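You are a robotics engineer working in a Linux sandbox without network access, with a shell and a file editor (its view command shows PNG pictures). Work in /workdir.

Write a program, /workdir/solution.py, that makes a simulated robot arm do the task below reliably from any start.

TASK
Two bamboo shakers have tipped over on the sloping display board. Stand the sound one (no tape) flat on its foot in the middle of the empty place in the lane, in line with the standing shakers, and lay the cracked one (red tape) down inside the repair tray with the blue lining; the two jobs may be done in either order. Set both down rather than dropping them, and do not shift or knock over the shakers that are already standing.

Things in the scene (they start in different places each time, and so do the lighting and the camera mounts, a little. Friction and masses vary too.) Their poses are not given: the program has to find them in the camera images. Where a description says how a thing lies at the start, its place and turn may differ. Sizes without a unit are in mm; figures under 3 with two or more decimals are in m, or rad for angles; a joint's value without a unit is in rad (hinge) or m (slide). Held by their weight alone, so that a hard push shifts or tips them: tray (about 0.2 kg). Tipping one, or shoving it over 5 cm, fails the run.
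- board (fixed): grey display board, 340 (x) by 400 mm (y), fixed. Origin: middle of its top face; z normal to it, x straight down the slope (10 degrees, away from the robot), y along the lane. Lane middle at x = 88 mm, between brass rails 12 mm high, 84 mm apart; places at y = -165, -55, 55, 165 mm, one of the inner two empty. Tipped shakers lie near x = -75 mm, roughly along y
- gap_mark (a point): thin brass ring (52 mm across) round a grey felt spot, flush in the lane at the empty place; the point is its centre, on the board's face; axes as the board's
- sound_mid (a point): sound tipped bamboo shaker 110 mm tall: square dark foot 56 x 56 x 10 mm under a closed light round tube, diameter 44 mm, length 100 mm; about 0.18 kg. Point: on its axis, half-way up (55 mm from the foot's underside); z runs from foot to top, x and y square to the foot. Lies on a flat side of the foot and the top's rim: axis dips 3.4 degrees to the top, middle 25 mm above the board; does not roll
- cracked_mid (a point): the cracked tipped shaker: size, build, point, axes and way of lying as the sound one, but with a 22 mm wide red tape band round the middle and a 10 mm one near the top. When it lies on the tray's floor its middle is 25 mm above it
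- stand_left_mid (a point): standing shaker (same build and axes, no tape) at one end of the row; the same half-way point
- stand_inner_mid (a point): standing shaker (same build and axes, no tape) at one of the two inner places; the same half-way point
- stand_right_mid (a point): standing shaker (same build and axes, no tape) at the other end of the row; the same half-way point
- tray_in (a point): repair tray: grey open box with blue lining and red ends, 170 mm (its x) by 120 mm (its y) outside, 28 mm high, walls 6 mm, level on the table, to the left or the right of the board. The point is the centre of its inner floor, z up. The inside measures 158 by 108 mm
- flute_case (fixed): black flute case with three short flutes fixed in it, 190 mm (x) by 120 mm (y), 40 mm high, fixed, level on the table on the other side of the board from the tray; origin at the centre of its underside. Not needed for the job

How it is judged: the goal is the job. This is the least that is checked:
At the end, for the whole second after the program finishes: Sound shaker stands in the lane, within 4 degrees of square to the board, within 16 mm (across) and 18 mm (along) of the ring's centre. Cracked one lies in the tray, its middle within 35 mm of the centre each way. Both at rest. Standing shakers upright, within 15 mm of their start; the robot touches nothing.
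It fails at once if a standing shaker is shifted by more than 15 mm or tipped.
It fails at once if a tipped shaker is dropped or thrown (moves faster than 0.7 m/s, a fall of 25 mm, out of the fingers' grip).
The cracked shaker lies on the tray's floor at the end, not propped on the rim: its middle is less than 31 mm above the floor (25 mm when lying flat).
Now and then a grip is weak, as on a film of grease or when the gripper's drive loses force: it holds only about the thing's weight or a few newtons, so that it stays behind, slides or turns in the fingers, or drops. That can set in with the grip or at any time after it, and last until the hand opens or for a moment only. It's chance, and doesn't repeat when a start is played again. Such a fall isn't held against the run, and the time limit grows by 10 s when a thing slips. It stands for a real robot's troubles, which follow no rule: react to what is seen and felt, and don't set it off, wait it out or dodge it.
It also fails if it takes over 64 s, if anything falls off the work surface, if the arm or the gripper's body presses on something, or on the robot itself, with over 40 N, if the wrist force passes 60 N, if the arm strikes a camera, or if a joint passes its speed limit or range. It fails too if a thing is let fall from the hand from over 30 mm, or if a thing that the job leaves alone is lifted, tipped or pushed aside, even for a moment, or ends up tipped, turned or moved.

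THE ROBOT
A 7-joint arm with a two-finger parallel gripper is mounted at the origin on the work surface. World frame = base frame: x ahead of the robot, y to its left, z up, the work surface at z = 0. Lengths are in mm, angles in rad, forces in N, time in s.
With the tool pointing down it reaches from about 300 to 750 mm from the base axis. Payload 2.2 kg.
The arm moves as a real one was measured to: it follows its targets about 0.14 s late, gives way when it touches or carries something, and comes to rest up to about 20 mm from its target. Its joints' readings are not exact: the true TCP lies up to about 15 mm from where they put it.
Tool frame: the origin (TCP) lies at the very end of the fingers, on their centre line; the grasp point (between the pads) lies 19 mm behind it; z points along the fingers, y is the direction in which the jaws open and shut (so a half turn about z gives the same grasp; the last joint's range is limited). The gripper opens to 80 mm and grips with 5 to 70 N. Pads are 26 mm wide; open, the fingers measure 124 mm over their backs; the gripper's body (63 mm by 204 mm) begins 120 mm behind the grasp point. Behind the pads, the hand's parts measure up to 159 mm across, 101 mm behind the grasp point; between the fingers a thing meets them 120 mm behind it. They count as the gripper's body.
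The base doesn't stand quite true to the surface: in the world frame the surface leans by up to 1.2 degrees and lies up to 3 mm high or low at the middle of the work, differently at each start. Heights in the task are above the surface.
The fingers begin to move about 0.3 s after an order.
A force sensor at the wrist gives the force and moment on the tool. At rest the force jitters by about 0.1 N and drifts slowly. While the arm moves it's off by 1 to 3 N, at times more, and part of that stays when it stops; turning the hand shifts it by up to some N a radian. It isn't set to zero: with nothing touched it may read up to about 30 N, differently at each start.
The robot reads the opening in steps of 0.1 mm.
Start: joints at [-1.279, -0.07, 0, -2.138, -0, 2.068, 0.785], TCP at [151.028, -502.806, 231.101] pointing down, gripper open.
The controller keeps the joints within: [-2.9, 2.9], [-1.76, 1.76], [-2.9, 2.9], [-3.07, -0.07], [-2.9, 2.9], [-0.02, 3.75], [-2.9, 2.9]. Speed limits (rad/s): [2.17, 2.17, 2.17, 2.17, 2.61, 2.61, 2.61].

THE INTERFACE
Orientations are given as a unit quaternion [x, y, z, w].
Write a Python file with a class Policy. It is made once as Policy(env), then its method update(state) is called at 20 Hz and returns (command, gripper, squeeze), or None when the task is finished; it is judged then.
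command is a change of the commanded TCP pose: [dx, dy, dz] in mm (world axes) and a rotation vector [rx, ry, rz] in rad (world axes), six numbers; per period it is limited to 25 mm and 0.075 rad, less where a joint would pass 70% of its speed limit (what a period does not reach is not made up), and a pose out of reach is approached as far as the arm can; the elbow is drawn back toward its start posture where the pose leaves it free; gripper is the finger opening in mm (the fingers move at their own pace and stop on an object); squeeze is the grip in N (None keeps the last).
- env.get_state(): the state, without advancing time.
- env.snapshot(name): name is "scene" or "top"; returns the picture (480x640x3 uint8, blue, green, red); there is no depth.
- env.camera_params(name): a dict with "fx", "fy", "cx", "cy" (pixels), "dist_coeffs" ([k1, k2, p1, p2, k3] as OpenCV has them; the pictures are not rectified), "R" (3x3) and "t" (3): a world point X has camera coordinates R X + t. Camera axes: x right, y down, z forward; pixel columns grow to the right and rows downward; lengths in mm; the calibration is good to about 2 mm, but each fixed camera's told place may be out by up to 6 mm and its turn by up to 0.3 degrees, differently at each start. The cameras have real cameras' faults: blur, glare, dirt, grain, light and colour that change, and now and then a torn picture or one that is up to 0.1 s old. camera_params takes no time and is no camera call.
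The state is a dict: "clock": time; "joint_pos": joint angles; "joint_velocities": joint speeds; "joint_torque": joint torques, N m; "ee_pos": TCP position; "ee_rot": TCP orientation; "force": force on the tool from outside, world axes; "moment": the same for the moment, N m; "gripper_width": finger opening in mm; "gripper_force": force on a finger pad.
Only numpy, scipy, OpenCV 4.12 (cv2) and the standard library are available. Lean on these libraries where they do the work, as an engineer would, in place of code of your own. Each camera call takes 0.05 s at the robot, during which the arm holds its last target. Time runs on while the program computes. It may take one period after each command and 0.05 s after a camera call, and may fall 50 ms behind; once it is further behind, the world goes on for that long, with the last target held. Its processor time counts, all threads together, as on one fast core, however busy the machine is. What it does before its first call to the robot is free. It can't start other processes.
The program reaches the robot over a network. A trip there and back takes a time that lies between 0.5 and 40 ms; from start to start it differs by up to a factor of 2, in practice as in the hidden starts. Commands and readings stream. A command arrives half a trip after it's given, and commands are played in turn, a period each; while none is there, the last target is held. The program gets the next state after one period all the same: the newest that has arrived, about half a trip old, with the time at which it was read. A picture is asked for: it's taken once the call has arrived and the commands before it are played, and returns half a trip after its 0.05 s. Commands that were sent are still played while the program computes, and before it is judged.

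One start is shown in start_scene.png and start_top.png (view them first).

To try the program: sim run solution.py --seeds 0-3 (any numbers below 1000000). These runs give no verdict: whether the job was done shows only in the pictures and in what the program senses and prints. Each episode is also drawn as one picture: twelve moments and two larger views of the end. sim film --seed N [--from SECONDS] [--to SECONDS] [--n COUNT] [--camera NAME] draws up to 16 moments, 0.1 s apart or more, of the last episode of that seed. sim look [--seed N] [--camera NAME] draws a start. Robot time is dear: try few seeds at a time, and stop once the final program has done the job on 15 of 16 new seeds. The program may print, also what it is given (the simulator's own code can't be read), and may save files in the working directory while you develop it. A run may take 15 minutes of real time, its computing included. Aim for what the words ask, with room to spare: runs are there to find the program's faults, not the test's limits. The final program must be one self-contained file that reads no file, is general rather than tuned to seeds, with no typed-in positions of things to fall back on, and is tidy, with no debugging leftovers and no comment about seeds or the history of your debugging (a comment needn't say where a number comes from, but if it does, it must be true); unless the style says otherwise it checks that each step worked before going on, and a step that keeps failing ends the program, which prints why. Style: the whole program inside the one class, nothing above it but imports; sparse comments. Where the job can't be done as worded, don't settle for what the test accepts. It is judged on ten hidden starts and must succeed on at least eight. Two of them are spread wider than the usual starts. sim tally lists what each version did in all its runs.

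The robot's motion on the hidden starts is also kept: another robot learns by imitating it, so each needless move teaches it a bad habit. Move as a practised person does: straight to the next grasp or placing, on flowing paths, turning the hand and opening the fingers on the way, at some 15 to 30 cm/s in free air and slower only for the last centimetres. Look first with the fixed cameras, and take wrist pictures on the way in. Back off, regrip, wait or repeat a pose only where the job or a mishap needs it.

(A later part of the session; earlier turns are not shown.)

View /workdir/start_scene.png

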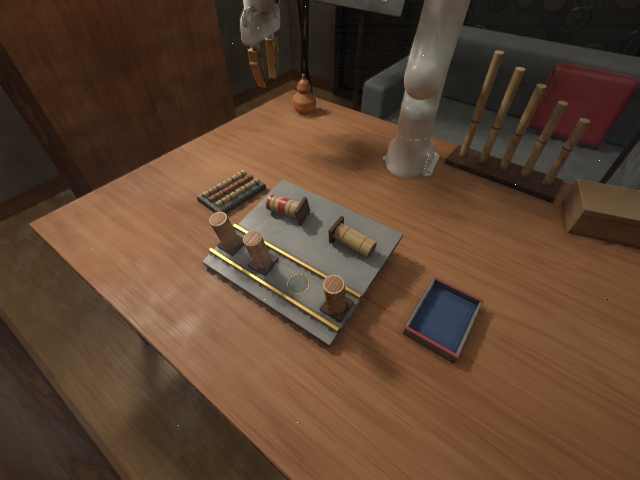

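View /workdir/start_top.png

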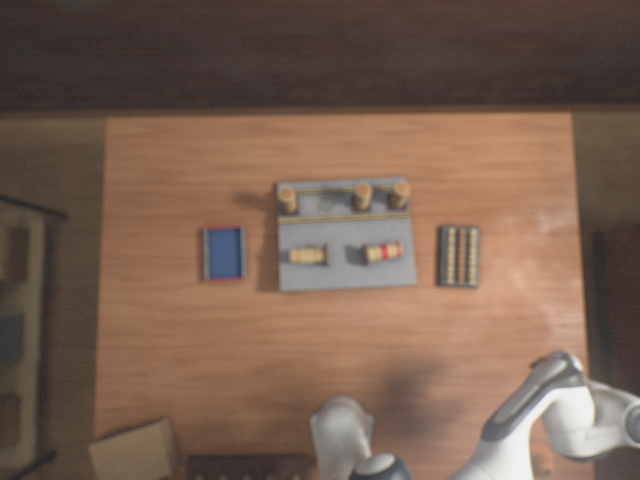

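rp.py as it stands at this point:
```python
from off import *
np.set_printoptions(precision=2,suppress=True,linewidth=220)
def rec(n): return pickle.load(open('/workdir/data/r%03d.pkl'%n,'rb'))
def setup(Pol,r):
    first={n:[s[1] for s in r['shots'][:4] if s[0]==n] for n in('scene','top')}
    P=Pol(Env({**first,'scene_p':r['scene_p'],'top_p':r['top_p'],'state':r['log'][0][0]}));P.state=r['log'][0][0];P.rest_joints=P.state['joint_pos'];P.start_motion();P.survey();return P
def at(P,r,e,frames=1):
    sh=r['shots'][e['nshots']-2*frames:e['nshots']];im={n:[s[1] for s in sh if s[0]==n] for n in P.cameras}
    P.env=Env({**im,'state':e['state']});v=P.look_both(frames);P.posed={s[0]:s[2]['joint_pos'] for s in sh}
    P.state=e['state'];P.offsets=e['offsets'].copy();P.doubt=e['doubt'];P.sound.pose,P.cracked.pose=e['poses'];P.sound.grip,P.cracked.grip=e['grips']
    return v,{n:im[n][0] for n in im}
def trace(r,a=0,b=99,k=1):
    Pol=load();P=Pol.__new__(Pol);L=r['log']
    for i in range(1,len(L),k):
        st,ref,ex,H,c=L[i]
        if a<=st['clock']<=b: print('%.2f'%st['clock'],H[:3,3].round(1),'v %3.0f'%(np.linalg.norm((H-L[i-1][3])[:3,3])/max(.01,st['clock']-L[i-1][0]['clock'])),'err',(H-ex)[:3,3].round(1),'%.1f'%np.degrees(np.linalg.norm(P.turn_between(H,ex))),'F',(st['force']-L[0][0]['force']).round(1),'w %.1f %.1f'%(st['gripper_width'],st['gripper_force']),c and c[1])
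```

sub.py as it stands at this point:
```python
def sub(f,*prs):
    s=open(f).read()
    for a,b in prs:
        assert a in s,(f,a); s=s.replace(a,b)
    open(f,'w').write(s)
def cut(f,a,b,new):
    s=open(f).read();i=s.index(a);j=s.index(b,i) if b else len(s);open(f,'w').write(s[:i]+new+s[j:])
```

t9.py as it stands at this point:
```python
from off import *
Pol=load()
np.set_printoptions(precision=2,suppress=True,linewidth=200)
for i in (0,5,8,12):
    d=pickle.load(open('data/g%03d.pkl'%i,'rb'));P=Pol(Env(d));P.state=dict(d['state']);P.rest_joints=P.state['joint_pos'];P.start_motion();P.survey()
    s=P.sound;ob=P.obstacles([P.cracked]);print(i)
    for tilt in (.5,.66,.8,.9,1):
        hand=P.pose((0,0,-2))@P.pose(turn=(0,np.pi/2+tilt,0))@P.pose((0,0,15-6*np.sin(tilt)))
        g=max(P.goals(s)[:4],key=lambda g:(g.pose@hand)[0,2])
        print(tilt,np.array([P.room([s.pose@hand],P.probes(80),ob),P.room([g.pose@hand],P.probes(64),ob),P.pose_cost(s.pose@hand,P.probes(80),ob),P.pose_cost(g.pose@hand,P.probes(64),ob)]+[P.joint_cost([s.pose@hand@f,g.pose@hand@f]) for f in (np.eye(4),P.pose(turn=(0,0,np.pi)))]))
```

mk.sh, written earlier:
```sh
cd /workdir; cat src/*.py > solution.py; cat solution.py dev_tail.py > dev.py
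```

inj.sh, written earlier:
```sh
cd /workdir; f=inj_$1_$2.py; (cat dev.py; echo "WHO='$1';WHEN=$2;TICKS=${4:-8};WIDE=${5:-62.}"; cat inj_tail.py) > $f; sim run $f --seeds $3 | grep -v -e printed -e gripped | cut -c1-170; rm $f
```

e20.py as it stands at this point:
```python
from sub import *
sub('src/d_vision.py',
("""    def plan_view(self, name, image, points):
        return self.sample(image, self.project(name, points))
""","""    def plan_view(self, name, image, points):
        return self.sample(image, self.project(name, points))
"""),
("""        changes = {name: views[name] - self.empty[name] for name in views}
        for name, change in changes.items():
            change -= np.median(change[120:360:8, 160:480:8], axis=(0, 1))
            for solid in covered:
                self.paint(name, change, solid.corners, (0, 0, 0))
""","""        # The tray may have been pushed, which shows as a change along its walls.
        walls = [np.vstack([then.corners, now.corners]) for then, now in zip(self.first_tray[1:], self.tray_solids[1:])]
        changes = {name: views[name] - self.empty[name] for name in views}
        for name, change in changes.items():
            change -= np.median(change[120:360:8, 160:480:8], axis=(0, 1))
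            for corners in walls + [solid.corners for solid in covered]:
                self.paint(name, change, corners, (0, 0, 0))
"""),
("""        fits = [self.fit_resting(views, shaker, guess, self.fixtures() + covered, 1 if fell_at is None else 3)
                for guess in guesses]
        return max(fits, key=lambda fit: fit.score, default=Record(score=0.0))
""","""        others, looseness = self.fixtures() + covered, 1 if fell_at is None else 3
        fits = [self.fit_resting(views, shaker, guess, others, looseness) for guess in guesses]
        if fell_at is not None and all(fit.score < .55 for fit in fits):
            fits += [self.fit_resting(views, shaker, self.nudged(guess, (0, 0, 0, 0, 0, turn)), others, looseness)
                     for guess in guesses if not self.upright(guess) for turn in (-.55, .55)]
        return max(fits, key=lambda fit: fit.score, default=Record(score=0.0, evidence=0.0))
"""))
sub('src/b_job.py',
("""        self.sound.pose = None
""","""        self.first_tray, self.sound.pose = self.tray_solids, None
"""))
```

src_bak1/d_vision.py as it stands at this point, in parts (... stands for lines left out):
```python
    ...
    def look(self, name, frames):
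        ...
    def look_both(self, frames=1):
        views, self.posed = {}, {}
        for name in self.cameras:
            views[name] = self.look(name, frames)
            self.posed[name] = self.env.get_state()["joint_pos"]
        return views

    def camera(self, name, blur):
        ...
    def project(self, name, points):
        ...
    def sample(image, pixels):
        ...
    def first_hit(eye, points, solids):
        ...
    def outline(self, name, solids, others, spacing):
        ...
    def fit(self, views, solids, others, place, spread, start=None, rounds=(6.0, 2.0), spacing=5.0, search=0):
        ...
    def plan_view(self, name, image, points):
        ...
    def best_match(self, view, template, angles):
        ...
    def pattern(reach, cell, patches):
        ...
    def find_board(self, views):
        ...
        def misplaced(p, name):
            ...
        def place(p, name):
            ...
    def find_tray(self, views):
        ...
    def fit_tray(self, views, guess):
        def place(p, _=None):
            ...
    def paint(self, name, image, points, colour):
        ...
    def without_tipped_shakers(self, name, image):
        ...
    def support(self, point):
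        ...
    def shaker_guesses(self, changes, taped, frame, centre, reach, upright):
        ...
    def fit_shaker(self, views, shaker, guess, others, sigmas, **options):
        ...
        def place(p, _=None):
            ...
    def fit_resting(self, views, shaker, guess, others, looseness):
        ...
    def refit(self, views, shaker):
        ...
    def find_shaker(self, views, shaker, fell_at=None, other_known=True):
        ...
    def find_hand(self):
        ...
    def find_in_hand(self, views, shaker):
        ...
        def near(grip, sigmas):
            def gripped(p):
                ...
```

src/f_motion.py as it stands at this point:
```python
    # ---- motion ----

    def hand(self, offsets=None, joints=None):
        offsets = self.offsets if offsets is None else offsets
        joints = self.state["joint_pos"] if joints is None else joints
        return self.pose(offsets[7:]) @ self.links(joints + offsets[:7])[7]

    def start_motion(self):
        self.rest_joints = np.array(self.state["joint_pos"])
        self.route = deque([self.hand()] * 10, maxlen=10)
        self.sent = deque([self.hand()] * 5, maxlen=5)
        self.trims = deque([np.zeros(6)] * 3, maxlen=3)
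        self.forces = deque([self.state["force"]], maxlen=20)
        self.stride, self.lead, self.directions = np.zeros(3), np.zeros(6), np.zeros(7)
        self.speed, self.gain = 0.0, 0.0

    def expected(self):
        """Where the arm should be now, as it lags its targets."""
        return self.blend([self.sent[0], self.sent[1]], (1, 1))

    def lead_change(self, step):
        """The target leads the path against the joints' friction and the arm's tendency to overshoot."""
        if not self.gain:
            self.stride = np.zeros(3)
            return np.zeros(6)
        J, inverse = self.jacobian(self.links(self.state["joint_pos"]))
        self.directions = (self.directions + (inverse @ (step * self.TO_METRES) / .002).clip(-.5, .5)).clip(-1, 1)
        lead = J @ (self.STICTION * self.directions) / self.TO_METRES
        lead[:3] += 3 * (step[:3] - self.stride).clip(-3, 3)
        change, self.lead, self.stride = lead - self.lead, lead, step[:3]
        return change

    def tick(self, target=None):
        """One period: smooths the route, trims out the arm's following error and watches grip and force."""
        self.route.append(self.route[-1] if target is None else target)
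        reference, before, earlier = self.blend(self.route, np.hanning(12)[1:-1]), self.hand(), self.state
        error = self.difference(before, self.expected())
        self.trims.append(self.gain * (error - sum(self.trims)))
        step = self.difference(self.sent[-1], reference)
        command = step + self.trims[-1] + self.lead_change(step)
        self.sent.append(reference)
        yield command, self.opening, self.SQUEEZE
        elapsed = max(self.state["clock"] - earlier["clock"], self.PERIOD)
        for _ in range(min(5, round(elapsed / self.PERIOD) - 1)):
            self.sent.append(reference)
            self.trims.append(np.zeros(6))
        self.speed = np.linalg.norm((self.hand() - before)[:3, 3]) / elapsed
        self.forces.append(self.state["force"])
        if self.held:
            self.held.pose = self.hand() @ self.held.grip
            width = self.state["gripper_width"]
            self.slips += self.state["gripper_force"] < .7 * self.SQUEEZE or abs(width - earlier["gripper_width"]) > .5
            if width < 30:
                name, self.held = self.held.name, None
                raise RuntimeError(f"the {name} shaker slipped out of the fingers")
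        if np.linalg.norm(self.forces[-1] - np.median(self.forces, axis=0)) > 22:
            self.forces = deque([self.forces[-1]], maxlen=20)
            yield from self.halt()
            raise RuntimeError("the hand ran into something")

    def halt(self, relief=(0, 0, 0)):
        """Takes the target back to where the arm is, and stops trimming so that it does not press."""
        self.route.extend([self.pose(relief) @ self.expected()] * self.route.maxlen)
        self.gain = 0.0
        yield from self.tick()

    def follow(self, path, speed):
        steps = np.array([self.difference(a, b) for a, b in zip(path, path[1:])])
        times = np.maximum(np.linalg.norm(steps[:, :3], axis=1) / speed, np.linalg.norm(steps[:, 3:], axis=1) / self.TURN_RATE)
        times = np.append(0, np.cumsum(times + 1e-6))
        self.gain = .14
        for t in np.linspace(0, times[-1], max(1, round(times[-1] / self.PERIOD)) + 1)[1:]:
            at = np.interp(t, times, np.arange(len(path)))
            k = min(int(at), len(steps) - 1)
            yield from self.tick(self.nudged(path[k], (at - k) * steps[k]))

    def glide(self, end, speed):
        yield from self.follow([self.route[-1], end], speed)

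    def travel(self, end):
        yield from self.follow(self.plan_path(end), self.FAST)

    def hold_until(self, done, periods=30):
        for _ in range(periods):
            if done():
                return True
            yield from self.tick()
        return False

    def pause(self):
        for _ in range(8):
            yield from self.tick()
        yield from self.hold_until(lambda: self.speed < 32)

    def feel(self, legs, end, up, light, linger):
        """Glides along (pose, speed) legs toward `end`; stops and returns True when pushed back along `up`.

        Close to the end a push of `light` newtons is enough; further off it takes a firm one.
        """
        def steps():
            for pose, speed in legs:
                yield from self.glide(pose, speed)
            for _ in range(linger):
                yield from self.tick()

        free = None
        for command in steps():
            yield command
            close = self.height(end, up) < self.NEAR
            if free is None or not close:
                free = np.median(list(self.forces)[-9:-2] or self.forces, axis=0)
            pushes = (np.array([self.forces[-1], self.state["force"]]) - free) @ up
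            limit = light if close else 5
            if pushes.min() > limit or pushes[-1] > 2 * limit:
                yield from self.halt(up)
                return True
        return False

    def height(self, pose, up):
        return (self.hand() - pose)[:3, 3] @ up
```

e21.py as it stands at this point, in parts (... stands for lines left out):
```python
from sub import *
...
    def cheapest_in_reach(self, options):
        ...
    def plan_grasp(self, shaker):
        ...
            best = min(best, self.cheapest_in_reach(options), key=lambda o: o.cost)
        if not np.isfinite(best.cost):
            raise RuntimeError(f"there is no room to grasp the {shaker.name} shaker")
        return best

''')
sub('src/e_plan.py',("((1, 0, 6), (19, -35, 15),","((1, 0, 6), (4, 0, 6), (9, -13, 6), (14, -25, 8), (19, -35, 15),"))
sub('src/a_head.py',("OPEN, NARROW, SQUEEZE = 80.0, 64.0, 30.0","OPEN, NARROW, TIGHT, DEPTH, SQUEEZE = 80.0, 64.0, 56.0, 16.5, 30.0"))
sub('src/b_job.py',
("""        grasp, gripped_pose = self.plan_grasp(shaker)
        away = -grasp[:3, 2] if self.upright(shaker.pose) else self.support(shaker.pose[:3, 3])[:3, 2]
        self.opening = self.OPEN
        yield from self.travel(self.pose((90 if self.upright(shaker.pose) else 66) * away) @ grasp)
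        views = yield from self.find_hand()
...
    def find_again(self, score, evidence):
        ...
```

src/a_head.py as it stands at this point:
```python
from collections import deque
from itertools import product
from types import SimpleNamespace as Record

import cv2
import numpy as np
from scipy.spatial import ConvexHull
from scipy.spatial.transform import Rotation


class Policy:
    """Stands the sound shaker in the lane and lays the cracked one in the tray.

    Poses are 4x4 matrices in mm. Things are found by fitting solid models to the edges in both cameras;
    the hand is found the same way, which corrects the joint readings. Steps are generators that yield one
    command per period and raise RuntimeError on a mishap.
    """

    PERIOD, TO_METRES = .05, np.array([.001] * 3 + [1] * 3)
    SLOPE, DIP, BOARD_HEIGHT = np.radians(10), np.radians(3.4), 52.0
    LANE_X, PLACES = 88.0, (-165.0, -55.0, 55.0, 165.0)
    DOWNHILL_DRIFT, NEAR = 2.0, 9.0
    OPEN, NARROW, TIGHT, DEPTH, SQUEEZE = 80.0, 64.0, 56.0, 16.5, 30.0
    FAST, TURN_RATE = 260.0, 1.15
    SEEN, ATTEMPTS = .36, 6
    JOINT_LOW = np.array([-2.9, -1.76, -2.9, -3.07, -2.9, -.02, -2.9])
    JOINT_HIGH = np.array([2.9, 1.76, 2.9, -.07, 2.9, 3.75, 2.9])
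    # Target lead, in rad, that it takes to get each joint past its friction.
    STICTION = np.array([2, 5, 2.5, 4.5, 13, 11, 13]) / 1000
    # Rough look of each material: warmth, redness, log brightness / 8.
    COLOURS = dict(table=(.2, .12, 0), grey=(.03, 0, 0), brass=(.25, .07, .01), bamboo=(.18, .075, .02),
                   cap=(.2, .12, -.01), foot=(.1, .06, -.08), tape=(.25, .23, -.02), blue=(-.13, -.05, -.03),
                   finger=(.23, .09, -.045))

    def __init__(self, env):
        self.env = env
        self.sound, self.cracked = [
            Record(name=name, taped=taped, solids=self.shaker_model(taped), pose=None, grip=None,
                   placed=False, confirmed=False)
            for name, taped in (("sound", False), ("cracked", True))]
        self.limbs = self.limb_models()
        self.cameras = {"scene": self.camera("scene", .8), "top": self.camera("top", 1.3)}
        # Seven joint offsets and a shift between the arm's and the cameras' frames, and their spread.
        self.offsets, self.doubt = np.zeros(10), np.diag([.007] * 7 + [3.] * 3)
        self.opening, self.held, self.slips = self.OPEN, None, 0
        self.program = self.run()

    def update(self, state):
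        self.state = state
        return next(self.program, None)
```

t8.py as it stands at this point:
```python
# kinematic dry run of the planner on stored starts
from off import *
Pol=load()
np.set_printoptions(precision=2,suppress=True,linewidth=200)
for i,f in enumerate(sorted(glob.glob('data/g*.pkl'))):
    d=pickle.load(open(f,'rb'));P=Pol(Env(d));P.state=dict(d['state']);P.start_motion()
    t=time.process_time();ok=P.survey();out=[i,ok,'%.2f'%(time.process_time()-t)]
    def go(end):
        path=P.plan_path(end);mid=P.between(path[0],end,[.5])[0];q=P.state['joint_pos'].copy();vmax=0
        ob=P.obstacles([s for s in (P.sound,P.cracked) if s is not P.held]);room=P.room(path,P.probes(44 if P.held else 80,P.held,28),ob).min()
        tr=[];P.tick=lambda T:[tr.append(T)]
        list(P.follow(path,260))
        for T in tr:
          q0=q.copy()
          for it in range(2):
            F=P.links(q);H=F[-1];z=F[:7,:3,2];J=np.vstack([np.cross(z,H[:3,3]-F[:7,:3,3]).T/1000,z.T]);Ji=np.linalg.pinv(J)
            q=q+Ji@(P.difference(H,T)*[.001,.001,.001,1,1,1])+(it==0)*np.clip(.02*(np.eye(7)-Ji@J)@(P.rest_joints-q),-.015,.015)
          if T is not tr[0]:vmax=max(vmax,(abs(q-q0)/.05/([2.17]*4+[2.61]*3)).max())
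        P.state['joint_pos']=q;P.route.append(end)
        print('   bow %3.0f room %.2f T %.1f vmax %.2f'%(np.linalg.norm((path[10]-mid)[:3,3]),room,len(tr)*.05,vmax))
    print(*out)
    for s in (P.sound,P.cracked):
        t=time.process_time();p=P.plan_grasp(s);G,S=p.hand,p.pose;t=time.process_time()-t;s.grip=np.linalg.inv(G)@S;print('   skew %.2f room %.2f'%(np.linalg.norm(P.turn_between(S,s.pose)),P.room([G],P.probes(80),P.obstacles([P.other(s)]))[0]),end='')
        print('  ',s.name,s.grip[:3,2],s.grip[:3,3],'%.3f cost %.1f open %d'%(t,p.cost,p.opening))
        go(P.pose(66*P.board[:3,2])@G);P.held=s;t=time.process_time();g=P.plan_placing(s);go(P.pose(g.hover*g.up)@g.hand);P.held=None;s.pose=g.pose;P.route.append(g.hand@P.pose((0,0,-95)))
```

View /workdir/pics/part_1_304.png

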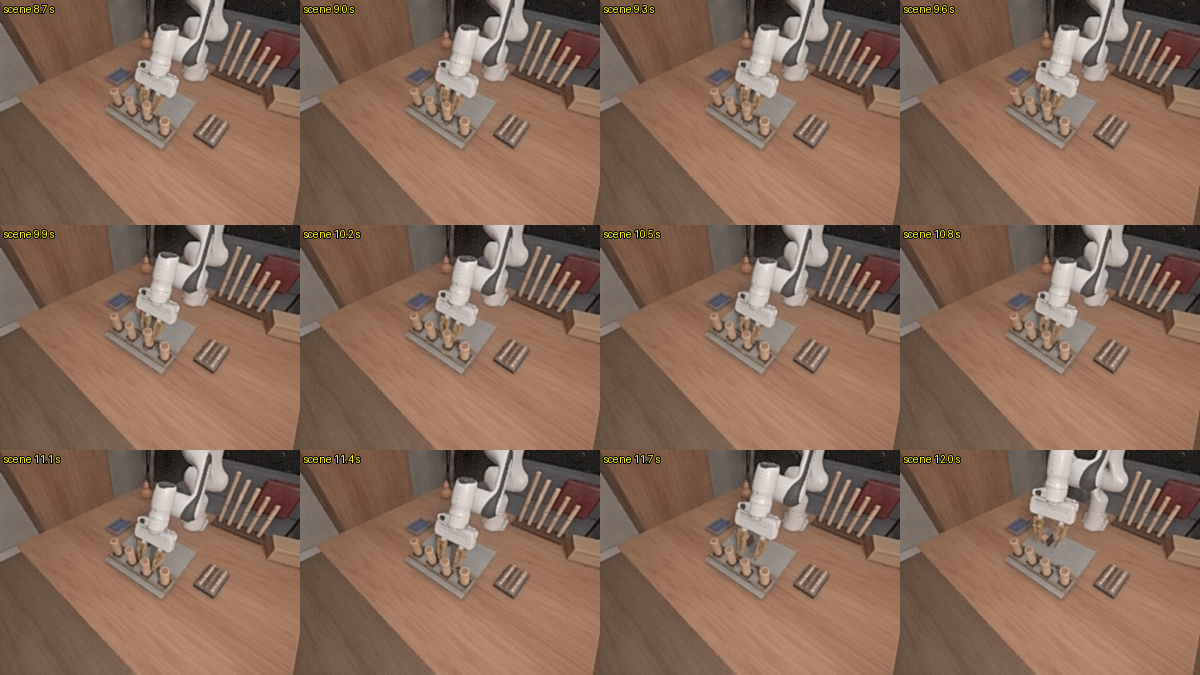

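```bash
cd /workdir && cat > g2.py <<'EOF'
from rp import *
Pol=load();T=[]
for n in (23,22,9):
    r=rec(n);P=setup(Pol,r)
    e=[e for e in r['events'] if e['kind']=='inhand'][0]
    v,im=at(P,r,e);P.slips=0;s=P.sound;g=s.grip.copy();P.find_in_hand(v,s);print(n,P.difference(g,s.grip))
    for c in P.cameras:
        H=P.hand(joints=P.posed[c]);I=im[c].astype(float);px=P.project(c,(H@s.grip)[:3,3]).astype(int);w=I[px[1]-40:px[1]+40,px[0]-40:px[0]+40];lo=np.percentile(w,1,axis=(0,1));I=((I-lo)*255/(np.percentile(w,97)-lo.mean())).clip(0,255).astype(np.uint8)
        T.append(draw(P,c,I,[],centre=(H@s.grip)[:3,3],half=(40,45),sc=6))
        T.append(draw(P,c,I,P.moved(s.solids,H@s.grip),P.fixtures()+P.robot_solids(),centre=(H@s.grip)[:3,3],half=(40,45),sc=6))
cv2.imwrite("z.png",tile(T,4))
EOF
OMP_NUM_THREADS=1 python3 g2.py;  OMP_NUM_THREADS=1 python3 -c "
from rp import *
trace(rec(23),4.2,8.4,2)"
```

View /workdir/z.png

```text
23 [ 0.28  1.16 -0.42 -0.01  0.03  0.  ]
22 [-3.83  0.66 -4.55 -0.01 -0.01 -0.01]
9 [-1.09  0.36 -0.37 -0.    0.   -0.  ]
4.37 [434.2  79.6 158.7] v  22 err [-0.7 -8.3  3.9] 1.7 F [ 4.7  2.9 -1.7] w 80.0 0.0 80.0
4.47 [434.8  78.3 158.6] v  15 err [-0.  -9.6  3.9] 1.8 F [ 4.2  2.3 -1.3] w 80.0 0.0 80.0
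4.57 [437.5  78.6 156.3] v  44 err [ 2.7 -9.2  2.5] 1.5 F [ 4.4  2.2 -1.2] w 80.0 0.0 80.0
4.67 [441.5  80.6 152.2] v  64 err [ 7.3 -6.9  2.6] 1.5 F [ 4.8  2.7 -1.8] w 80.0 0.0 80.0
4.77 [443.   82.7 146.2] v  67 err [ 9.9 -4.4  5.2] 1.6 F [ 5.   3.4 -0.6] w 80.0 0.0 80.0
4.87 [441.6  83.8 138.3] v  86 err [ 9.9 -2.6  8.8] 1.5 F [ 3.9  2.1 -1.1] w 80.0 0.0 80.0
4.97 [438.9  84.3 128.8] v 102 err [ 8.7 -1.5 10.8] 1.2 F [ 5.5  1.3 -0.6] w 80.0 0.0 80.0
5.07 [435.8  84.5 118.6] v 107 err [ 6.9 -0.8  9.8] 0.9 F [ 4.8  2.5 -1.1] w 80.0 0.0 80.0
5.17 [432.9  84.6 108.7] v 101 err [ 5.1 -0.7  6.7] 0.6 F [ 4.7  2.7 -1.4] w 80.0 0.0 80.0
5.27 [430.5  84.5 100.3] v  83 err [ 3.6 -0.8  3.7] 0.5 F [ 3.7  2.6 -2.3] w 80.0 0.0 0.0
5.37 [428.7  84.4  94.3] v  55 err [ 2.5 -0.9  1.5] 0.4 F [ 3.9  2.6 -2.7] w 80.0 0.0 0.0
5.47 [427.6  84.4  91.2] v  27 err [ 1.8 -0.9  0.2] 0.3 F [ 4.5  2.3 -2.4] w 80.0 0.0 0.0
5.57 [427.2  84.8  90.1] v   9 err [ 1.4 -0.5 -0.5] 0.2 F [ 4.7  2.7 -1.5] w 80.0 0.0 0.0
5.67 [426.9  85.2  89.6] v   7 err [ 1.1 -0.1 -0.9] 0.2 F [ 4.2  2.2 -1.8] w 76.6 0.0 0.0
5.77 [426.8  85.5  89.4] v   4 err [ 1.   0.2 -1.1] 0.4 F [ 4.6  3.  -1.6] w 67.6 0.0 0.0
5.87 [426.7  85.8  89.3] v   3 err [ 0.9  0.5 -1.3] 0.6 F [ 4.4  2.9 -1.6] w 57.7 0.0 0.0
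5.97 [426.6  86.   89.2] v   2 err [ 0.8  0.7 -1.3] 0.8 F [ 4.1  2.7 -2.1] w 47.7 0.0 0.0
6.07 [426.7  86.1  89.2] v   3 err [ 0.9  0.8 -1.3] 1.0 F [ 4.5  2.3 -2. ] w 41.7 30.0 0.0
6.17 [426.7  86.2  89.2] v   1 err [ 1.   0.9 -1.3] 1.1 F [ 4.4  2.3 -1.7] w 41.7 30.0 0.0
6.27 [426.8  86.2  89.3] v   1 err [ 1.   0.9 -1.3] 1.0 F [ 4.8  2.3 -2.4] w 41.7 30.0 0.0
6.37 [426.7  85.7  89.8] v  11 err [ 0.7  0.4 -2. ] 0.6 F [ 4.1  2.9 -3.7] w 41.7 30.0 0.0
6.47 [428.   84.8  92.3] v  39 err [ 1.1 -0.4 -4.5] 0.4 F [ 4.3  2.1 -4.1] w 41.7 30.0 0.0
6.57 [429.8  84.3  98.4] v  68 err [ 0.8 -0.9 -8.2] 0.5 F [ 3.9  2.  -4.2] w 40.8 30.0 0.0
6.67 [431.   85.1 106. ] v  79 err [ -1.7   0.1 -12.2] 0.7 F [ 4.   3.  -4.3] w 40.8 30.0 0.0
6.77 [433.6  86.5 114.2] v  94 err [ -5.4   2.  -12.7] 1.4 F [ 2.5  3.3 -4.9] w 40.8 30.0 0.0
6.87 [440.3  88.  122.4] v 112 err [-7.2  4.4 -9.3] 2.3 F [ 3.6  2.5 -3.3] w 40.8 30.0 0.0
6.97 [449.8  88.9 129.7] v 121 err [-7.3  6.3 -4.7] 3.0 F [ 5.2  4.  -4. ] w 40.8 30.0 0.0
7.07 [460.3  87.6 135.8] v 122 err [-6.5  6.2 -0.7] 3.3 F [ 5.9  2.2 -4.3] w 40.8 30.0 0.0
7.17 [471.1  84.6 140. ] v 119 err [-5.3  4.4  1.6] 3.4 F [ 5.4  0.9 -2.1] w 40.8 30.0 0.0
7.27 [481.9  80.9 142. ] v 114 err [-4.1  2.1  2.2] 3.3 F [ 6.5  1.8 -2.2] w 40.8 30.0 0.0
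7.37 [492.7  77.9 143. ] v 114 err [-2.7  0.6  2.2] 3.2 F [ 5.5  1.3 -1.7] w 40.8 30.0 0.0
7.47 [503.8  76.  143.4] v 112 err [-1.   0.2  2.1] 3.2 F [ 6.3  2.  -1.3] w 40.8 30.0 0.0
7.57 [514.3  74.3 142.4] v 103 err [0.2 0.3 1.2] 3.4 F [ 5.3  3.1 -1.6] w 40.8 30.0 0.0
7.67 [523.9  72.6 140.4] v  99 err [ 0.5  0.4 -0.2] 3.5 F [ 6.7  1.8 -2.2] w 40.8 30.0 0.0
7.77 [533.1  70.8 138.4] v  96 err [ 0.7  0.4 -1.1] 3.6 F [ 5.7  1.3 -3.9] w 40.8 30.0 0.0
7.87 [542.   68.7 136.8] v  93 err [ 0.6  0.3 -1. ] 3.6 F [ 5.9  2.2 -2.8] w 40.8 30.0 0.0
7.97 [550.6  66.4 135.5] v  90 err [ 0.3  0.1 -0.1] 3.5 F [ 7.5  3.2 -0.9] w 40.8 30.0 0.0
8.07 [558.8  64.  134. ] v  86 err [-0.3 -0.1  1.1] 3.4 F [ 6.9  1.6 -1.5] w 40.8 30.0 0.0
8.17 [566.5  61.6 131.9] v  83 err [-1.3 -0.2  2.1] 3.3 F [ 5.6  2.6 -0.8] w 40.8 30.0 0.0
8.27 [574.   59.4 129. ] v  83 err [-2.4  0.   2.7] 3.2 F [5.2 0.5 0.1] w 40.8 30.0 0.0
8.37 [581.1  57.4 125.5] v  82 err [-3.8  0.5  2.8] 3.2 F [ 3.5  0.4 -0.1] w 40.8 30.0 0.0
```

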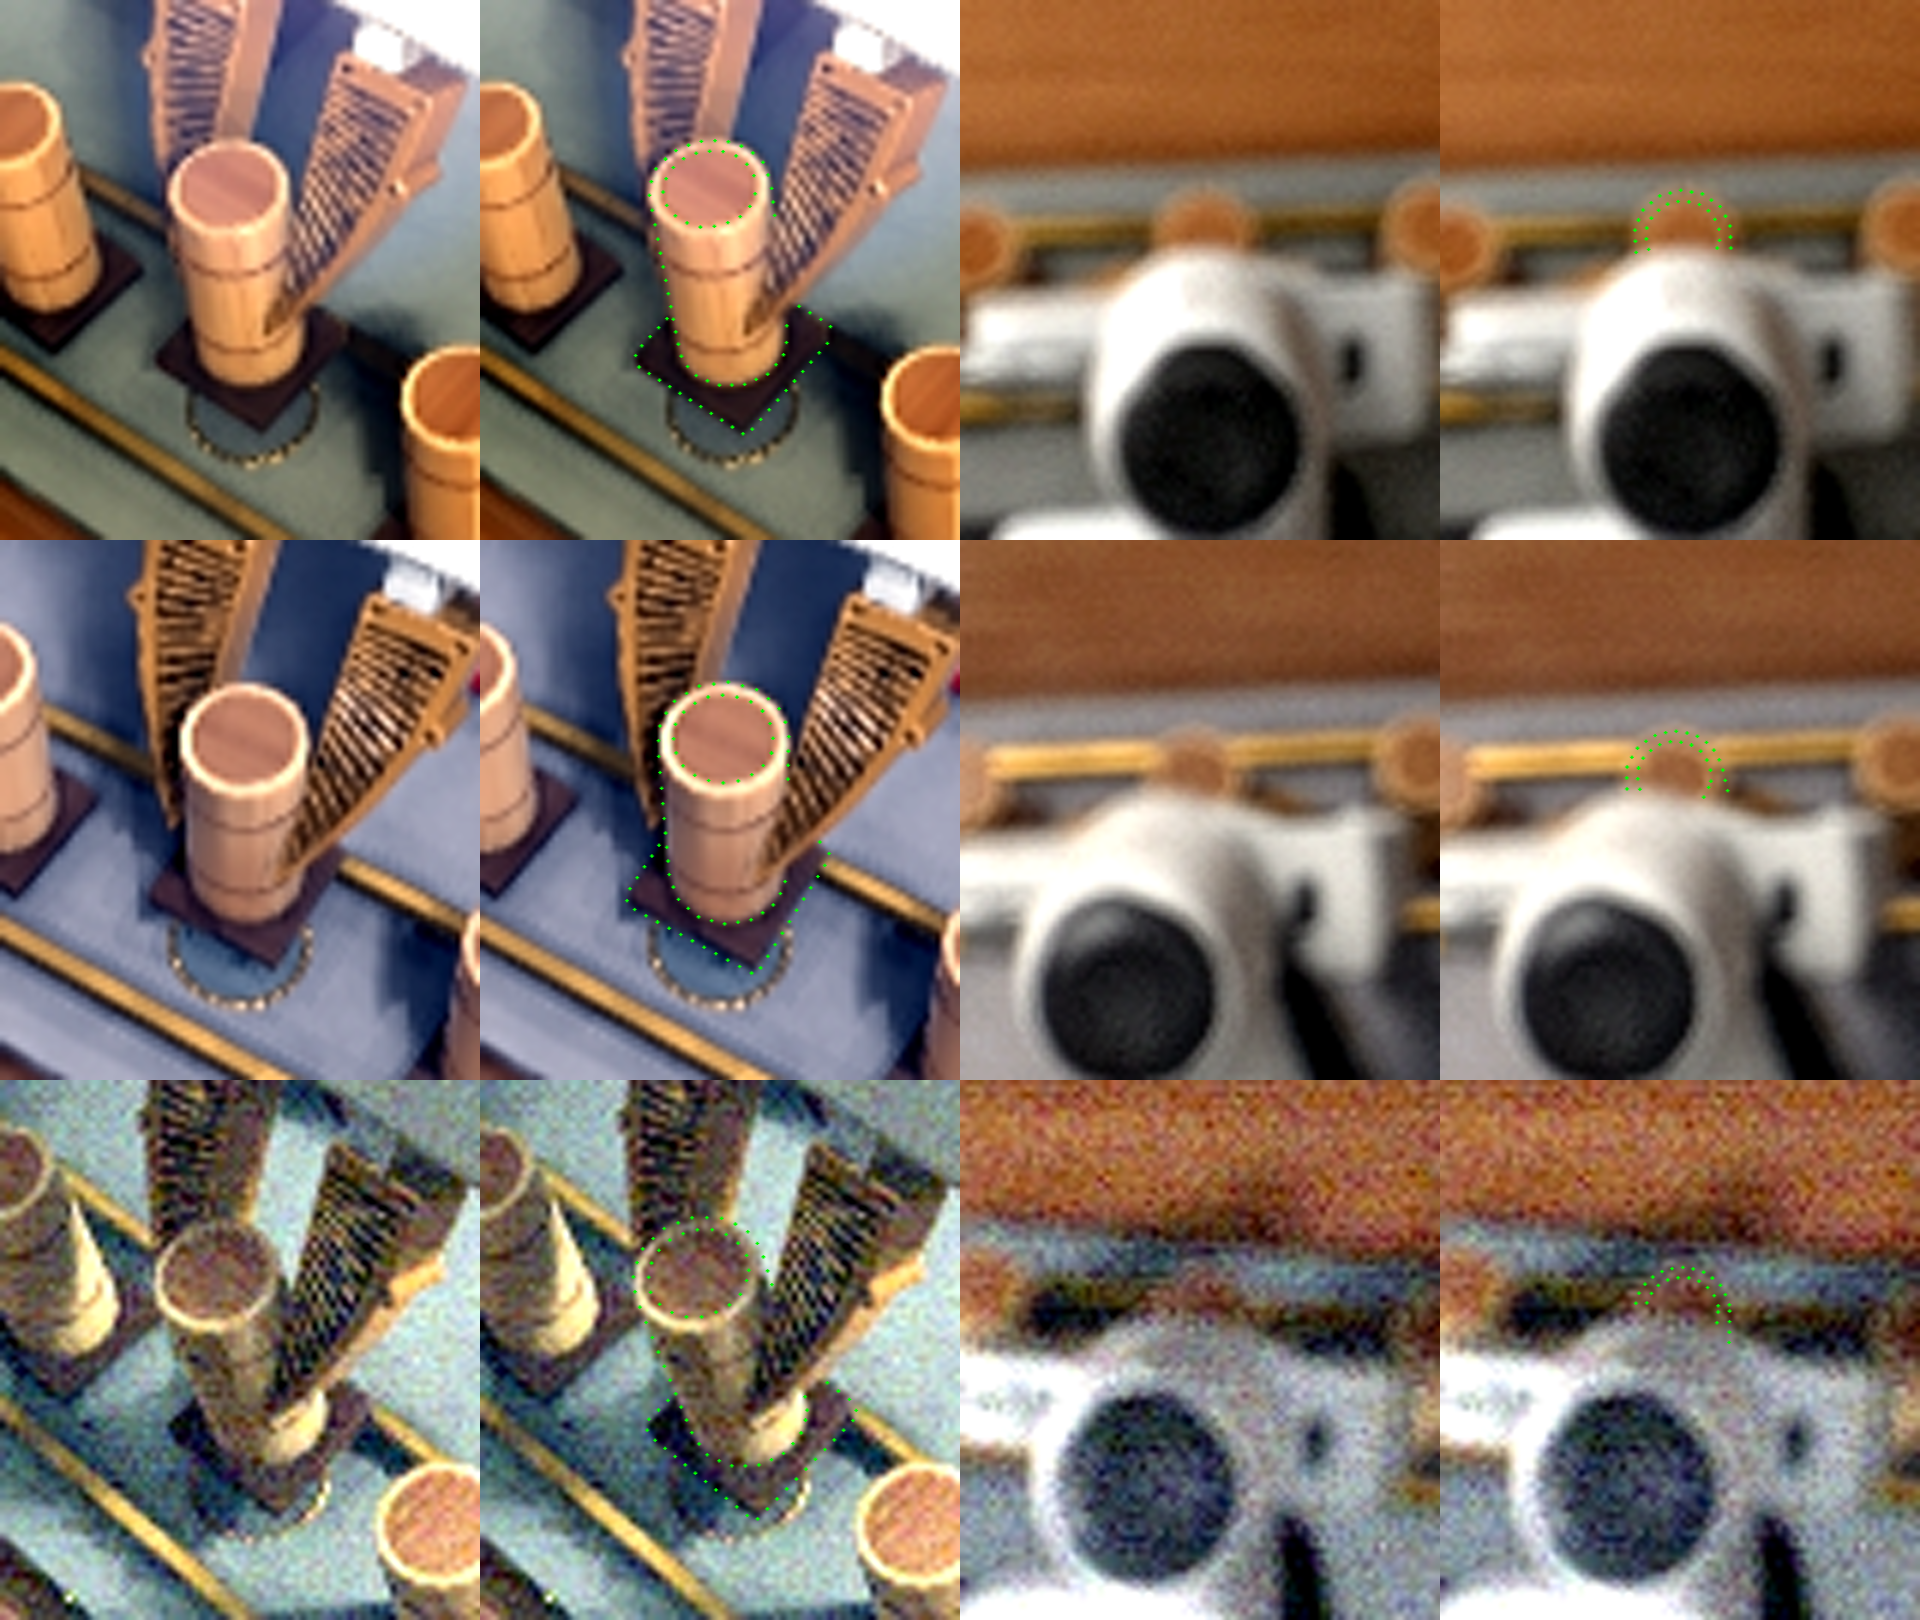

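```bash
cd /workdir && cat > e23.py <<'EOF'
from sub import *
sub('src/d_vision.py',("""            views[name] = self.look(name, frames)
            self.posed[name] = self.env.get_state()["joint_pos"]
""","""            before = self.env.get_state()["joint_pos"]
            views[name] = self.look(name, frames)
            self.posed[name] = np.mean([before, self.env.get_state()["joint_pos"]], axis=0)
"""))
sub('src/f_motion.py',("self.speed < 32","self.speed < 25"))
sub('src/a_head.py',("DOWNHILL_DRIFT, NEAR = 2.0","DOWNHILL_DRIFT, NEAR = 2.5"))
EOF
python3 e23.py; sh mk.sh
sed -e "s/^    def go(end):/    P.gap=float(sys.argv[1]);P.board_solids=P.moved(P.board_model([y for y in P.PLACES if y!=P.gap]),P.board)\n    for s in (P.sound,P.cracked):\n        L=np.linalg.inv(P.board)@s.pose;s.pose=s.first_pose=P.lying(P.board,L[0,3],L[1,3]*int(sys.argv[3]),np.arctan2(L[1,2],L[0,2])+np.pi*int(sys.argv[2]))\n    def go(end):/" t8.py > t9.py
for a in "-55 0 1" "55 1 1" "-55 1 -1" "55 1 -1"; do echo == $a; OMP_NUM_THREADS=1 python3 t9.py $a > o.txt 2>&1; grep sound o.txt | awk '{print $(NF-2)}' | tr '\n' ' '; echo; grep bow o.txt | awk '{if($4<m||NR==1)m=$4; if($8>v)v=$8; if($6>T)T=$6} END{print "minroom",m,"vmax",v,"Tmax",T}'; grep -A3 Trace o.txt; tail -1 o.txt; done
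```

```bash
cd /workdir && sleep 1; sh inj.sh sound 0.5 305
```

```text
== -55 0 1
1.4 1.4 1.4 1.4 1.5 1.5 1.4 2.0 2.0 1.5 1.6 1.6 1.5 1.7 3.7 1.4 1.5 1.6 1.8 
minroom 0.93 vmax 0.71 Tmax 3.2
   bow   0 room 1.00 T 1.2 vmax 0.21
== 55 1 1
2.0 2.5 3.1 2.6 1.4 2.1 1.6 1.4 1.5 1.8 1.5 1.6 1.5 1.4 1.4 1.6 2.1 1.5 1.4 
minroom 0.93 vmax 6.18 Tmax 3.2
   bow   0 room 1.00 T 1.2 vmax 0.20
== -55 1 -1
1.8 1.9 1.8 1.9 1.5 1.8 1.5 1.3 1.4 1.8 1.4 1.5 1.4 1.6 1.5 1.4 1.6 1.6 1.4 
minroom 0.72 vmax 0.71 Tmax 3.5
   bow   0 room 1.00 T 1.9 vmax 0.25
== 55 1 -1
1.9 1.9 1.9 1.9 1.5 1.8 1.5 1.3 1.4 1.8 1.5 1.5 1.5 1.6 1.5 2.2 1.6 1.6 1.5 
minroom 0.72 vmax 1.57 Tmax 3.5
   bow   0 room 1.00 T 1.9 vmax 0.23
```

```text
seed 305: ran (29.83 s, 1.51 s of it while the program computed)
  peaks (forces smoothed over 0.04 s; joint_speed as a share of its limit): {'wrist_N': 4.42, 'joint_speed': 0.65}
    0.00 grasp sound axis [ 0.5   0.   -0.87] at [  1.  -0. -13.] skew 0.00 cost 1.6 open 80 t 0.10
    4.19 hand [-0.5  8.4 -1.2] step [-0.5  8.4 -1.2] 0.62 err [ 0.2 -3.9  3. ]
    6.65 INJECT [-72.  69.  41.]
    7.70 hand [-1.9  9.1 -2.2] step [-2.7 -0.1 -2.2] 0.54 err [-1.4 -2.1  3.4]
    7.70 inhand [0. 0. 0.] [0. 0. 0.] slips 14 score 0.27 t 0.39
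    Mishap at 8.3 s: the sound shaker slipped out of the fingers.
    9.62 refit sound [-84.4  13.6 206.4] [0.41 0.61 0.68] yaw 24 0.18 ev 108
    9.62 refit cracked [ 27.4 284.1  88.2] [-0.05 -1.   -0.06] yaw -26 0.73 ev 177
    9.62 found sound [ 72.  101.9  31. ] [-0.97  0.23  0.05] 0.55 ev 121
    9.62 grasp sound axis [ 0.62  0.   -0.78] at [-12.   0.  11.] skew 0.00 cost 3.3 open 56 t 0.28
    12.86 hand [-3.6 13.   0.9] step [-1.4  3.7  1.7] 0.64 err [-11.5  -6.    3.8]
    17.82 hand [-2.4 13.1  0.7] step [-0.8  1.5 -1.4] 0.61 err [-1.6  0.9 -0.9]
    17.82 inhand [-7.5 -0.1 -1.3] [ 0.1  1.4 -0.3] slips 0 score 0.46 t 0.01
    19.18 down [ 1.8  0.3 -0.5] h -0.2 [ 0.1 -0.3 -0.2] touch True
    20.08 grasp cracked axis [-1. -0.  0.] at [ -2.   0. -16.] skew 0.00 cost 0.5 open 80 t 0.09
    22.08 hand [-1.1  9.5  1.2] step [-1.4 -1.5  1.1] 0.51 err [ 5.  -0.6 -1.8]
    22.08 refit sound [-0.2 -0.4 55.4] [-0.01  0.    1.  ] yaw 0 0.57 ev 135
    26.74 down [1.3 0.5 7.9] h 7.9 [-0.   0.1  0.2] touch True
    28.29 refit sound [ 0.7 -0.2 56.1] [-0.01  0.01  1.  ] yaw 0 0.59 ev 135
    28.29 refit cracked [-1.   6.2 29.9] [-1.   -0.02 -0.03] yaw -14 0.60 ev 112
    Done: the sound shaker stands in the lane and the cracked one lies in the tray.
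    saved 24
seed 305 drawn, picture: /workdir/pics/film_47_305.png
1 run
```

```bash
cd /workdir && cat > g3.py <<'EOF'
from rp import *
Pol=load()
for n in range(2,25):
  try:
    r=rec(n);P=setup(Pol,r);L=r['log']
    ev=r['events'];rf=[e for e in ev if e['kind']=='refit' and e['which']=='cracked'][-1]
    B=np.linalg.inv(P.tray);g=rf['grips'][1]
    i=[i for i in range(1,len(L)) if L[i][4] and L[i-1][4] and L[i][4][1]>50 and L[i-1][4][1]<1][-1]
    a=B@L[i][3]@g
    print(n,'contact',(a[:3,3]-(0,0,25)).round(1),'seen',((B@rf['pose'])[:3,3]-(0,0,25)).round(1),'tray in table',(np.linalg.inv(P.table)@P.tray)[:3,3].round(1),'world z %.1f'%P.tray[2,3],'tilt',np.degrees(P.table[:2,2]).round(2),'board z %.1f'%P.board[2,3])
  except Exception as x: print(n,repr(x))
EOF
OMP_NUM_THREADS=1 python3 g3.py; OMP_NUM_THREADS=1 python3 -c "
from rp import *
trace(rec(24),25,27.4,1)"
```

```text
2 contact [ 0.9 -1.  -2.8] seen [6.6 1.  1.6] tray in table [ -33.5 -355.7    4.3] world z 3.5 tilt [-0.34  0.44] board z 48.8
3 contact [ 4.7 -3.4  4.2] seen [ 5.4 -0.8  2.4] tray in table [ -64.6 -374.1    4.3] world z -0.4 tilt [-0.12 -0.81] board z 52.8
4 contact [ 2.4 -0.4  0.7] seen [ 4.2  0.8 -0.9] tray in table [-67.2 353.9   6.5] world z 0.4 tilt [-0.65  0.5 ] board z 49.9
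5 contact [1.1 0.6 7.2] seen [9.8 4.7 3.2] tray in table [-58.8 369.4   6.3] world z 5.9 tilt [ 0.56 -0.33] board z 49.0
6 contact [1.2 1.8 5.3] seen [6.9 4.1 2.4] tray in table [-140.5 -356.2    3.7] world z 6.1 tilt [-0.77 -0.1 ] board z 56.5
7 contact [-2.8  2.6  5. ] seen [-1.8  1.1  4.3] tray in table [ -70.  -355.1    5.2] world z 13.1 tilt [0.36 0.11] board z 59.0
8 contact [ 1.3  0.3 -0.4] seen [ 4.1  1.5 -2. ] tray in table [-135.3  354.2    6.6] world z 10.7 tilt [-0.39 -0.68] board z 52.9
9 contact [ 3.1 -0.1  2.5] seen [ 3.2 -4.7  0.8] tray in table [-114.   363.6    8.1] world z 5.8 tilt [-0.06  0.18] board z 50.9
10 contact [-0.1 -1.1 -2.7] seen [5.4 1.6 2.9] tray in table [ -40.  -363.6    3.5] world z 13.3 tilt [-0.96  0.72] board z 58.3
11 contact [ 1.2 -0.8  0.5] seen [8.2 4.2 5.5] tray in table [ -67.  -368.5    5.3] world z 5.1 tilt [-0.23 -0.41] board z 54.7
12 contact [ 5.6 -3.2  2. ] seen [3.6 0.2 0.7] tray in table [ -43.6 -339.8    4. ] world z 8.5 tilt [-0.17 -0.1 ] board z 57.2
13 contact [ 2.1 -1.5  2.1] seen [3.6 2.4 3.7] tray in table [-126.6 -339.8    5.7] world z 2.5 tilt [-0.82  0.19] board z 49.0
14 ValueError('matmul: Input operand 1 does not have enough dimensions (has 0, gufunc core with signature (n?,k),(k,m?)->(n?,m?) requires 1)')
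15 contact [ 0.2 -2.5 -0.2] seen [-0.5 -4.   0.5] tray in table [ -93.6 -349.4    6.4] world z 17.4 tilt [0.71 0.19] board z 60.3
16 contact [ 1.2 -0.6  2.4] seen [ 2.1 -5.1  0.8] tray in table [-114.   363.6    8.1] world z 5.8 tilt [-0.06  0.18] board z 50.9
17 contact [ 1.3 -0.9  0.7] seen [8.6 5.3 6.7] tray in table [ -67.  -368.5    5.3] world z 5.1 tilt [-0.23 -0.41] board z 54.7
18 contact [ 0.6 -0.   0.2] seen [-1.8 -0.   3. ] tray in table [-119.   359.     5.8] world z 7.3 tilt [-0.5   0.71] board z 58.9
19 contact [ 0.2 -0.4  1.1] seen [ 3.8  0.4 -0.7] tray in table [ -97.7 -357.1    3.6] world z 6.4 tilt [-0.14  0.17] board z 54.1
20 contact [0.9 0.6 2.9] seen [ 3.1 -0.7  4.2] tray in table [-22.  372.3   5.8] world z 5.0 tilt [0.55 0.25] board z 52.2
21 contact [  5.7 -41.4  74.1] seen [ 29.2 -86.7  -7.4] tray in table [-54.2 332.3   5.8] world z 3.0 tilt [-0.75 -0.11] board z 49.3
22 contact [ 2.9 -1.3 -3.6] seen [4.9 1.4 1.2] tray in table [-128.4 -322.     6.1] world z 13.2 tilt [0.12 0.45] board z 56.3
23 contact [0.1 0.8 6.4] seen [0.3 0.5 5.9] tray in table [-125.3 -384.2    6. ] world z 7.0 tilt [ 0.36 -0.54] board z 56.0
24 contact [1.1 0.5 7.5] seen [-1.1  5.8  4.4] tray in table [-121.7 -374.5    4.7] world z -3.8 tilt [ 0.06 -1.35] board z 52.2
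25.04 [ 500.2 -186.2  103.2] v 204 err [-1.  10.3  4.5] 3.2 F [ 0.2  5.7 -0.1] w 41.4 30.0 0.0
25.09 [ 499.1 -196.4  103.6] v 205 err [-1.2 10.7  6.3] 3.2 F [-0.5  5.4 -1. ] w 41.4 30.0 0.0
25.14 [ 497.8 -206.7  103.6] v 209 err [-1.3 10.9  7.6] 3.3 F [-1.1  5.1  0.9] w 41.4 30.0 0.0
25.19 [ 496.3 -217.1  103.1] v 209 err [-1.4 11.2  8.5] 3.3 F [ 0.3  5.4 -0.8] w 41.4 30.0 0.0
25.24 [ 494.6 -227.4  102. ] v 211 err [-1.4 11.5  8.8] 3.3 F [-0.6  4.7 -0.2] w 41.4 30.0 0.0
25.29 [ 492.7 -237.6  100.4] v 211 err [-1.5 11.9  8.5] 3.3 F [ 1.4  3.2 -0.5] w 41.4 30.0 0.0
25.34 [ 490.5 -248.    98.4] v 215 err [-1.6 12.2  7.9] 3.3 F [ 0.3  5.3 -0.3] w 41.4 30.0 0.0
25.39 [ 488.2 -258.2   96.1] v 214 err [-1.5 12.7  6.9] 3.3 F [ 0.8  4.9 -1.4] w 41.4 30.0 0.0
25.44 [ 485.9 -268.5   93.7] v 218 err [-1.3 13.   5.8] 3.3 F [ 1.5  3.4 -0.5] w 41.4 30.0 0.0
25.49 [ 483.5 -279.    91.3] v 220 err [-1.  13.2  4.8] 3.3 F [ 1.4  4.6 -1.6] w 41.4 30.0 0.0
25.54 [ 481.  -289.5   88.9] v 221 err [-0.5 13.4  3.8] 3.3 F [ 1.2  5.5 -0.7] w 41.4 30.0 0.0
25.59 [ 478.4 -300.1   86.7] v 223 err [ 0.1 13.4  2.9] 3.3 F [ 0.8  5.7 -0.6] w 41.4 30.0 0.0
25.64 [ 475.6 -310.8   84.7] v 225 err [ 0.8 13.4  2.2] 3.3 F [ 0.1  4.8 -2.5] w 41.4 30.0 0.0
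25.69 [ 472.6 -321.6   82.8] v 226 err [ 1.5 13.2  1.7] 3.3 F [ 0.4  4.1 -2.1] w 41.4 30.0 0.0
25.74 [ 469.5 -332.2   81. ] v 224 err [ 2.3 13.2  1.3] 3.3 F [ 0.2  4.7 -1.8] w 41.4 30.0 0.0
25.79 [ 466.3 -342.4   79.1] v 217 err [ 3.1 13.1  1.1] 3.3 F [-0.5  3.9 -2.1] w 41.4 30.0 0.0
25.84 [ 463.2 -351.8   77. ] v 203 err [ 3.7 13.   1. ] 3.2 F [-0.1  3.1 -2.1] w 41.4 30.0 0.0
25.89 [ 460.3 -359.9   74.5] v 180 err [ 4.2 12.7  1.3] 3.0 F [-0.4  2.5 -0.4] w 41.4 30.0 0.0
25.94 [ 457.7 -366.5   71.2] v 157 err [ 4.2 12.3  1.7] 2.6 F [-0.   1.7 -0.2] w 41.4 30.0 0.0
25.99 [ 455.3 -371.5   67.1] v 137 err [ 3.7 11.5  2.4] 2.2 F [ 0.7  2.1 -0.2] w 41.4 30.0 0.0
26.04 [ 452.8 -375.2   62.2] v 132 err [ 2.4 10.2  3.1] 1.7 F [ 0.8  1.5 -0.3] w 41.4 30.0 0.0
26.09 [ 450.5 -378.1   56.9] v 129 err [0.6 8.5 3.9] 1.4 F [-0.6  2.6 -0.7] w 41.4 30.0 0.0
26.14 [ 448.4 -380.1   51.3] v 126 err [-1.2  6.7  4.3] 1.2 F [ 0.4  3.3 -2.5] w 41.4 30.0 0.0
26.19 [ 446.9 -381.6   45.8] v 118 err [-2.7  5.2  4.3] 1.0 F [ 1.   2.7 -2. ] w 41.4 30.0 0.0
26.24 [ 446.2 -382.5   40.6] v 108 err [-3.4  4.2  3.9] 1.0 F [ 1.5  2.3 -2.6] w 41.4 30.0 0.0
26.29 [ 446.2 -383.    35.7] v  99 err [-3.4  3.6  3.3] 0.9 F [ 1.4  3.3 -2.2] w 41.4 30.0 0.0
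26.34 [ 446.6 -383.3   31.1] v  91 err [-3.   3.3  2.5] 0.9 F [ 2.6  2.2 -1.1] w 41.4 30.0 0.0
26.39 [ 447.2 -383.4   27. ] v  84 err [-2.4  3.1  1.7] 0.8 F [ 0.7  2.4 -1. ] w 41.4 30.0 0.0
26.44 [ 447.8 -383.4   23.3] v  75 err [-1.8  3.   1.1] 0.7 F [ 1.1  2.1 -1.1] w 41.4 30.0 0.0
26.49 [ 448.4 -383.5   20. ] v  66 err [-1.1  2.8  0.6] 0.7 F [ 1.4  3.2 -1.4] w 41.4 30.0 0.0
26.54 [ 448.9 -383.6   17.3] v  57 err [-0.6  2.6  0.2] 0.6 F [ 1.7  3.  -1.1] w 41.4 30.0 0.0
26.59 [ 449.3 -383.8   15. ] v  47 err [-0.2  2.4  0. ] 0.6 F [ 1.   1.9 -0.6] w 41.4 30.0 0.0
26.64 [ 449.6 -384.1   13.1] v  38 err [ 0.   2.1 -0.1] 0.5 F [1.  2.6 0.1] w 41.4 30.0 0.0
26.69 [ 450.1 -384.7   12.1] v  25 err [0.5 1.4 0.3] 0.4 F [0.4 2.8 2.3] w 41.4 30.0 0.0
26.74 [ 450.9 -385.4   12.2] v  22 err [1.3 0.6 1.7] 0.2 F [0.8 2.5 1.5] w 41.4 30.0 64.0
26.79 [ 451.5 -385.9   12.4] v  16 err [1.9 0.1 3.2] 0.2 F [0.5 2.8 0.2] w 41.4 30.0 64.0
26.84 [ 451.9 -386.2   12.7] v  12 err [ 2.3 -0.1  1.3] 0.2 F [ 0.9  1.9 -1. ] w 41.4 30.0 64.0
26.89 [ 452.2 -386.5   12.9] v   8 err [ 2.6 -0.3 -1.4] 0.3 F [ 1.   2.2 -1.2] w 41.4 30.0 64.0
26.94 [ 452.4 -386.5   12.9] v   4 err [ 2.8 -0.3 -1.4] 0.3 F [ 1.   2.6 -1.3] w 41.4 30.0 64.0
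26.99 [ 452.6 -386.3   12.8] v   5 err [ 3.  -0.2 -1.4] 0.4 F [ 1.1  2.6 -1.1] w 41.4 30.0 64.0
27.04 [ 452.7 -386.1   12.7] v   6 err [ 3.2  0.1 -1.5] 0.5 F [ 1.4  2.6 -1. ] w 41.4 30.0 64.0
27.09 [ 452.9 -385.8   12.7] v   6 err [ 3.3  0.3 -1.6] 0.6 F [ 0.8  2.3 -0.5] w 41.8 13.2 64.0
27.14 [ 453.2 -385.6   12.6] v   7 err [ 3.6  0.6 -1.6] 0.6 F [1.  2.2 0.4] w 44.8 0.0 64.0
27.19 [ 453.7 -385.6   12.8] v  11 err [ 4.1  0.6 -1.4] 0.7 F [0.7 2.3 0.5] w 49.0 0.0 64.0
27.24 [ 454.3 -385.7   13.1] v  14 err [ 4.7  0.4 -1.1] 0.8 F [0.8 2.2 0.7] w 53.8 0.0 64.0
27.29 [ 454.8 -385.8   13.4] v  12 err [ 5.3  0.3 -0.8] 0.9 F [1.  2.6 0.8] w 58.7 0.0 64.0
27.34 [ 455.2 -385.9   13.6] v  10 err [ 5.7  0.2 -0.7] 1.0 F [1.2 2.6 0.4] w 62.2 0.0 64.0
27.39 [ 455.6 -386.3   13.9] v  12 err [ 6.1 -0.1 -0.7] 1.0 F [0.9 2.6 0.3] w 63.3 0.0 64.0
```

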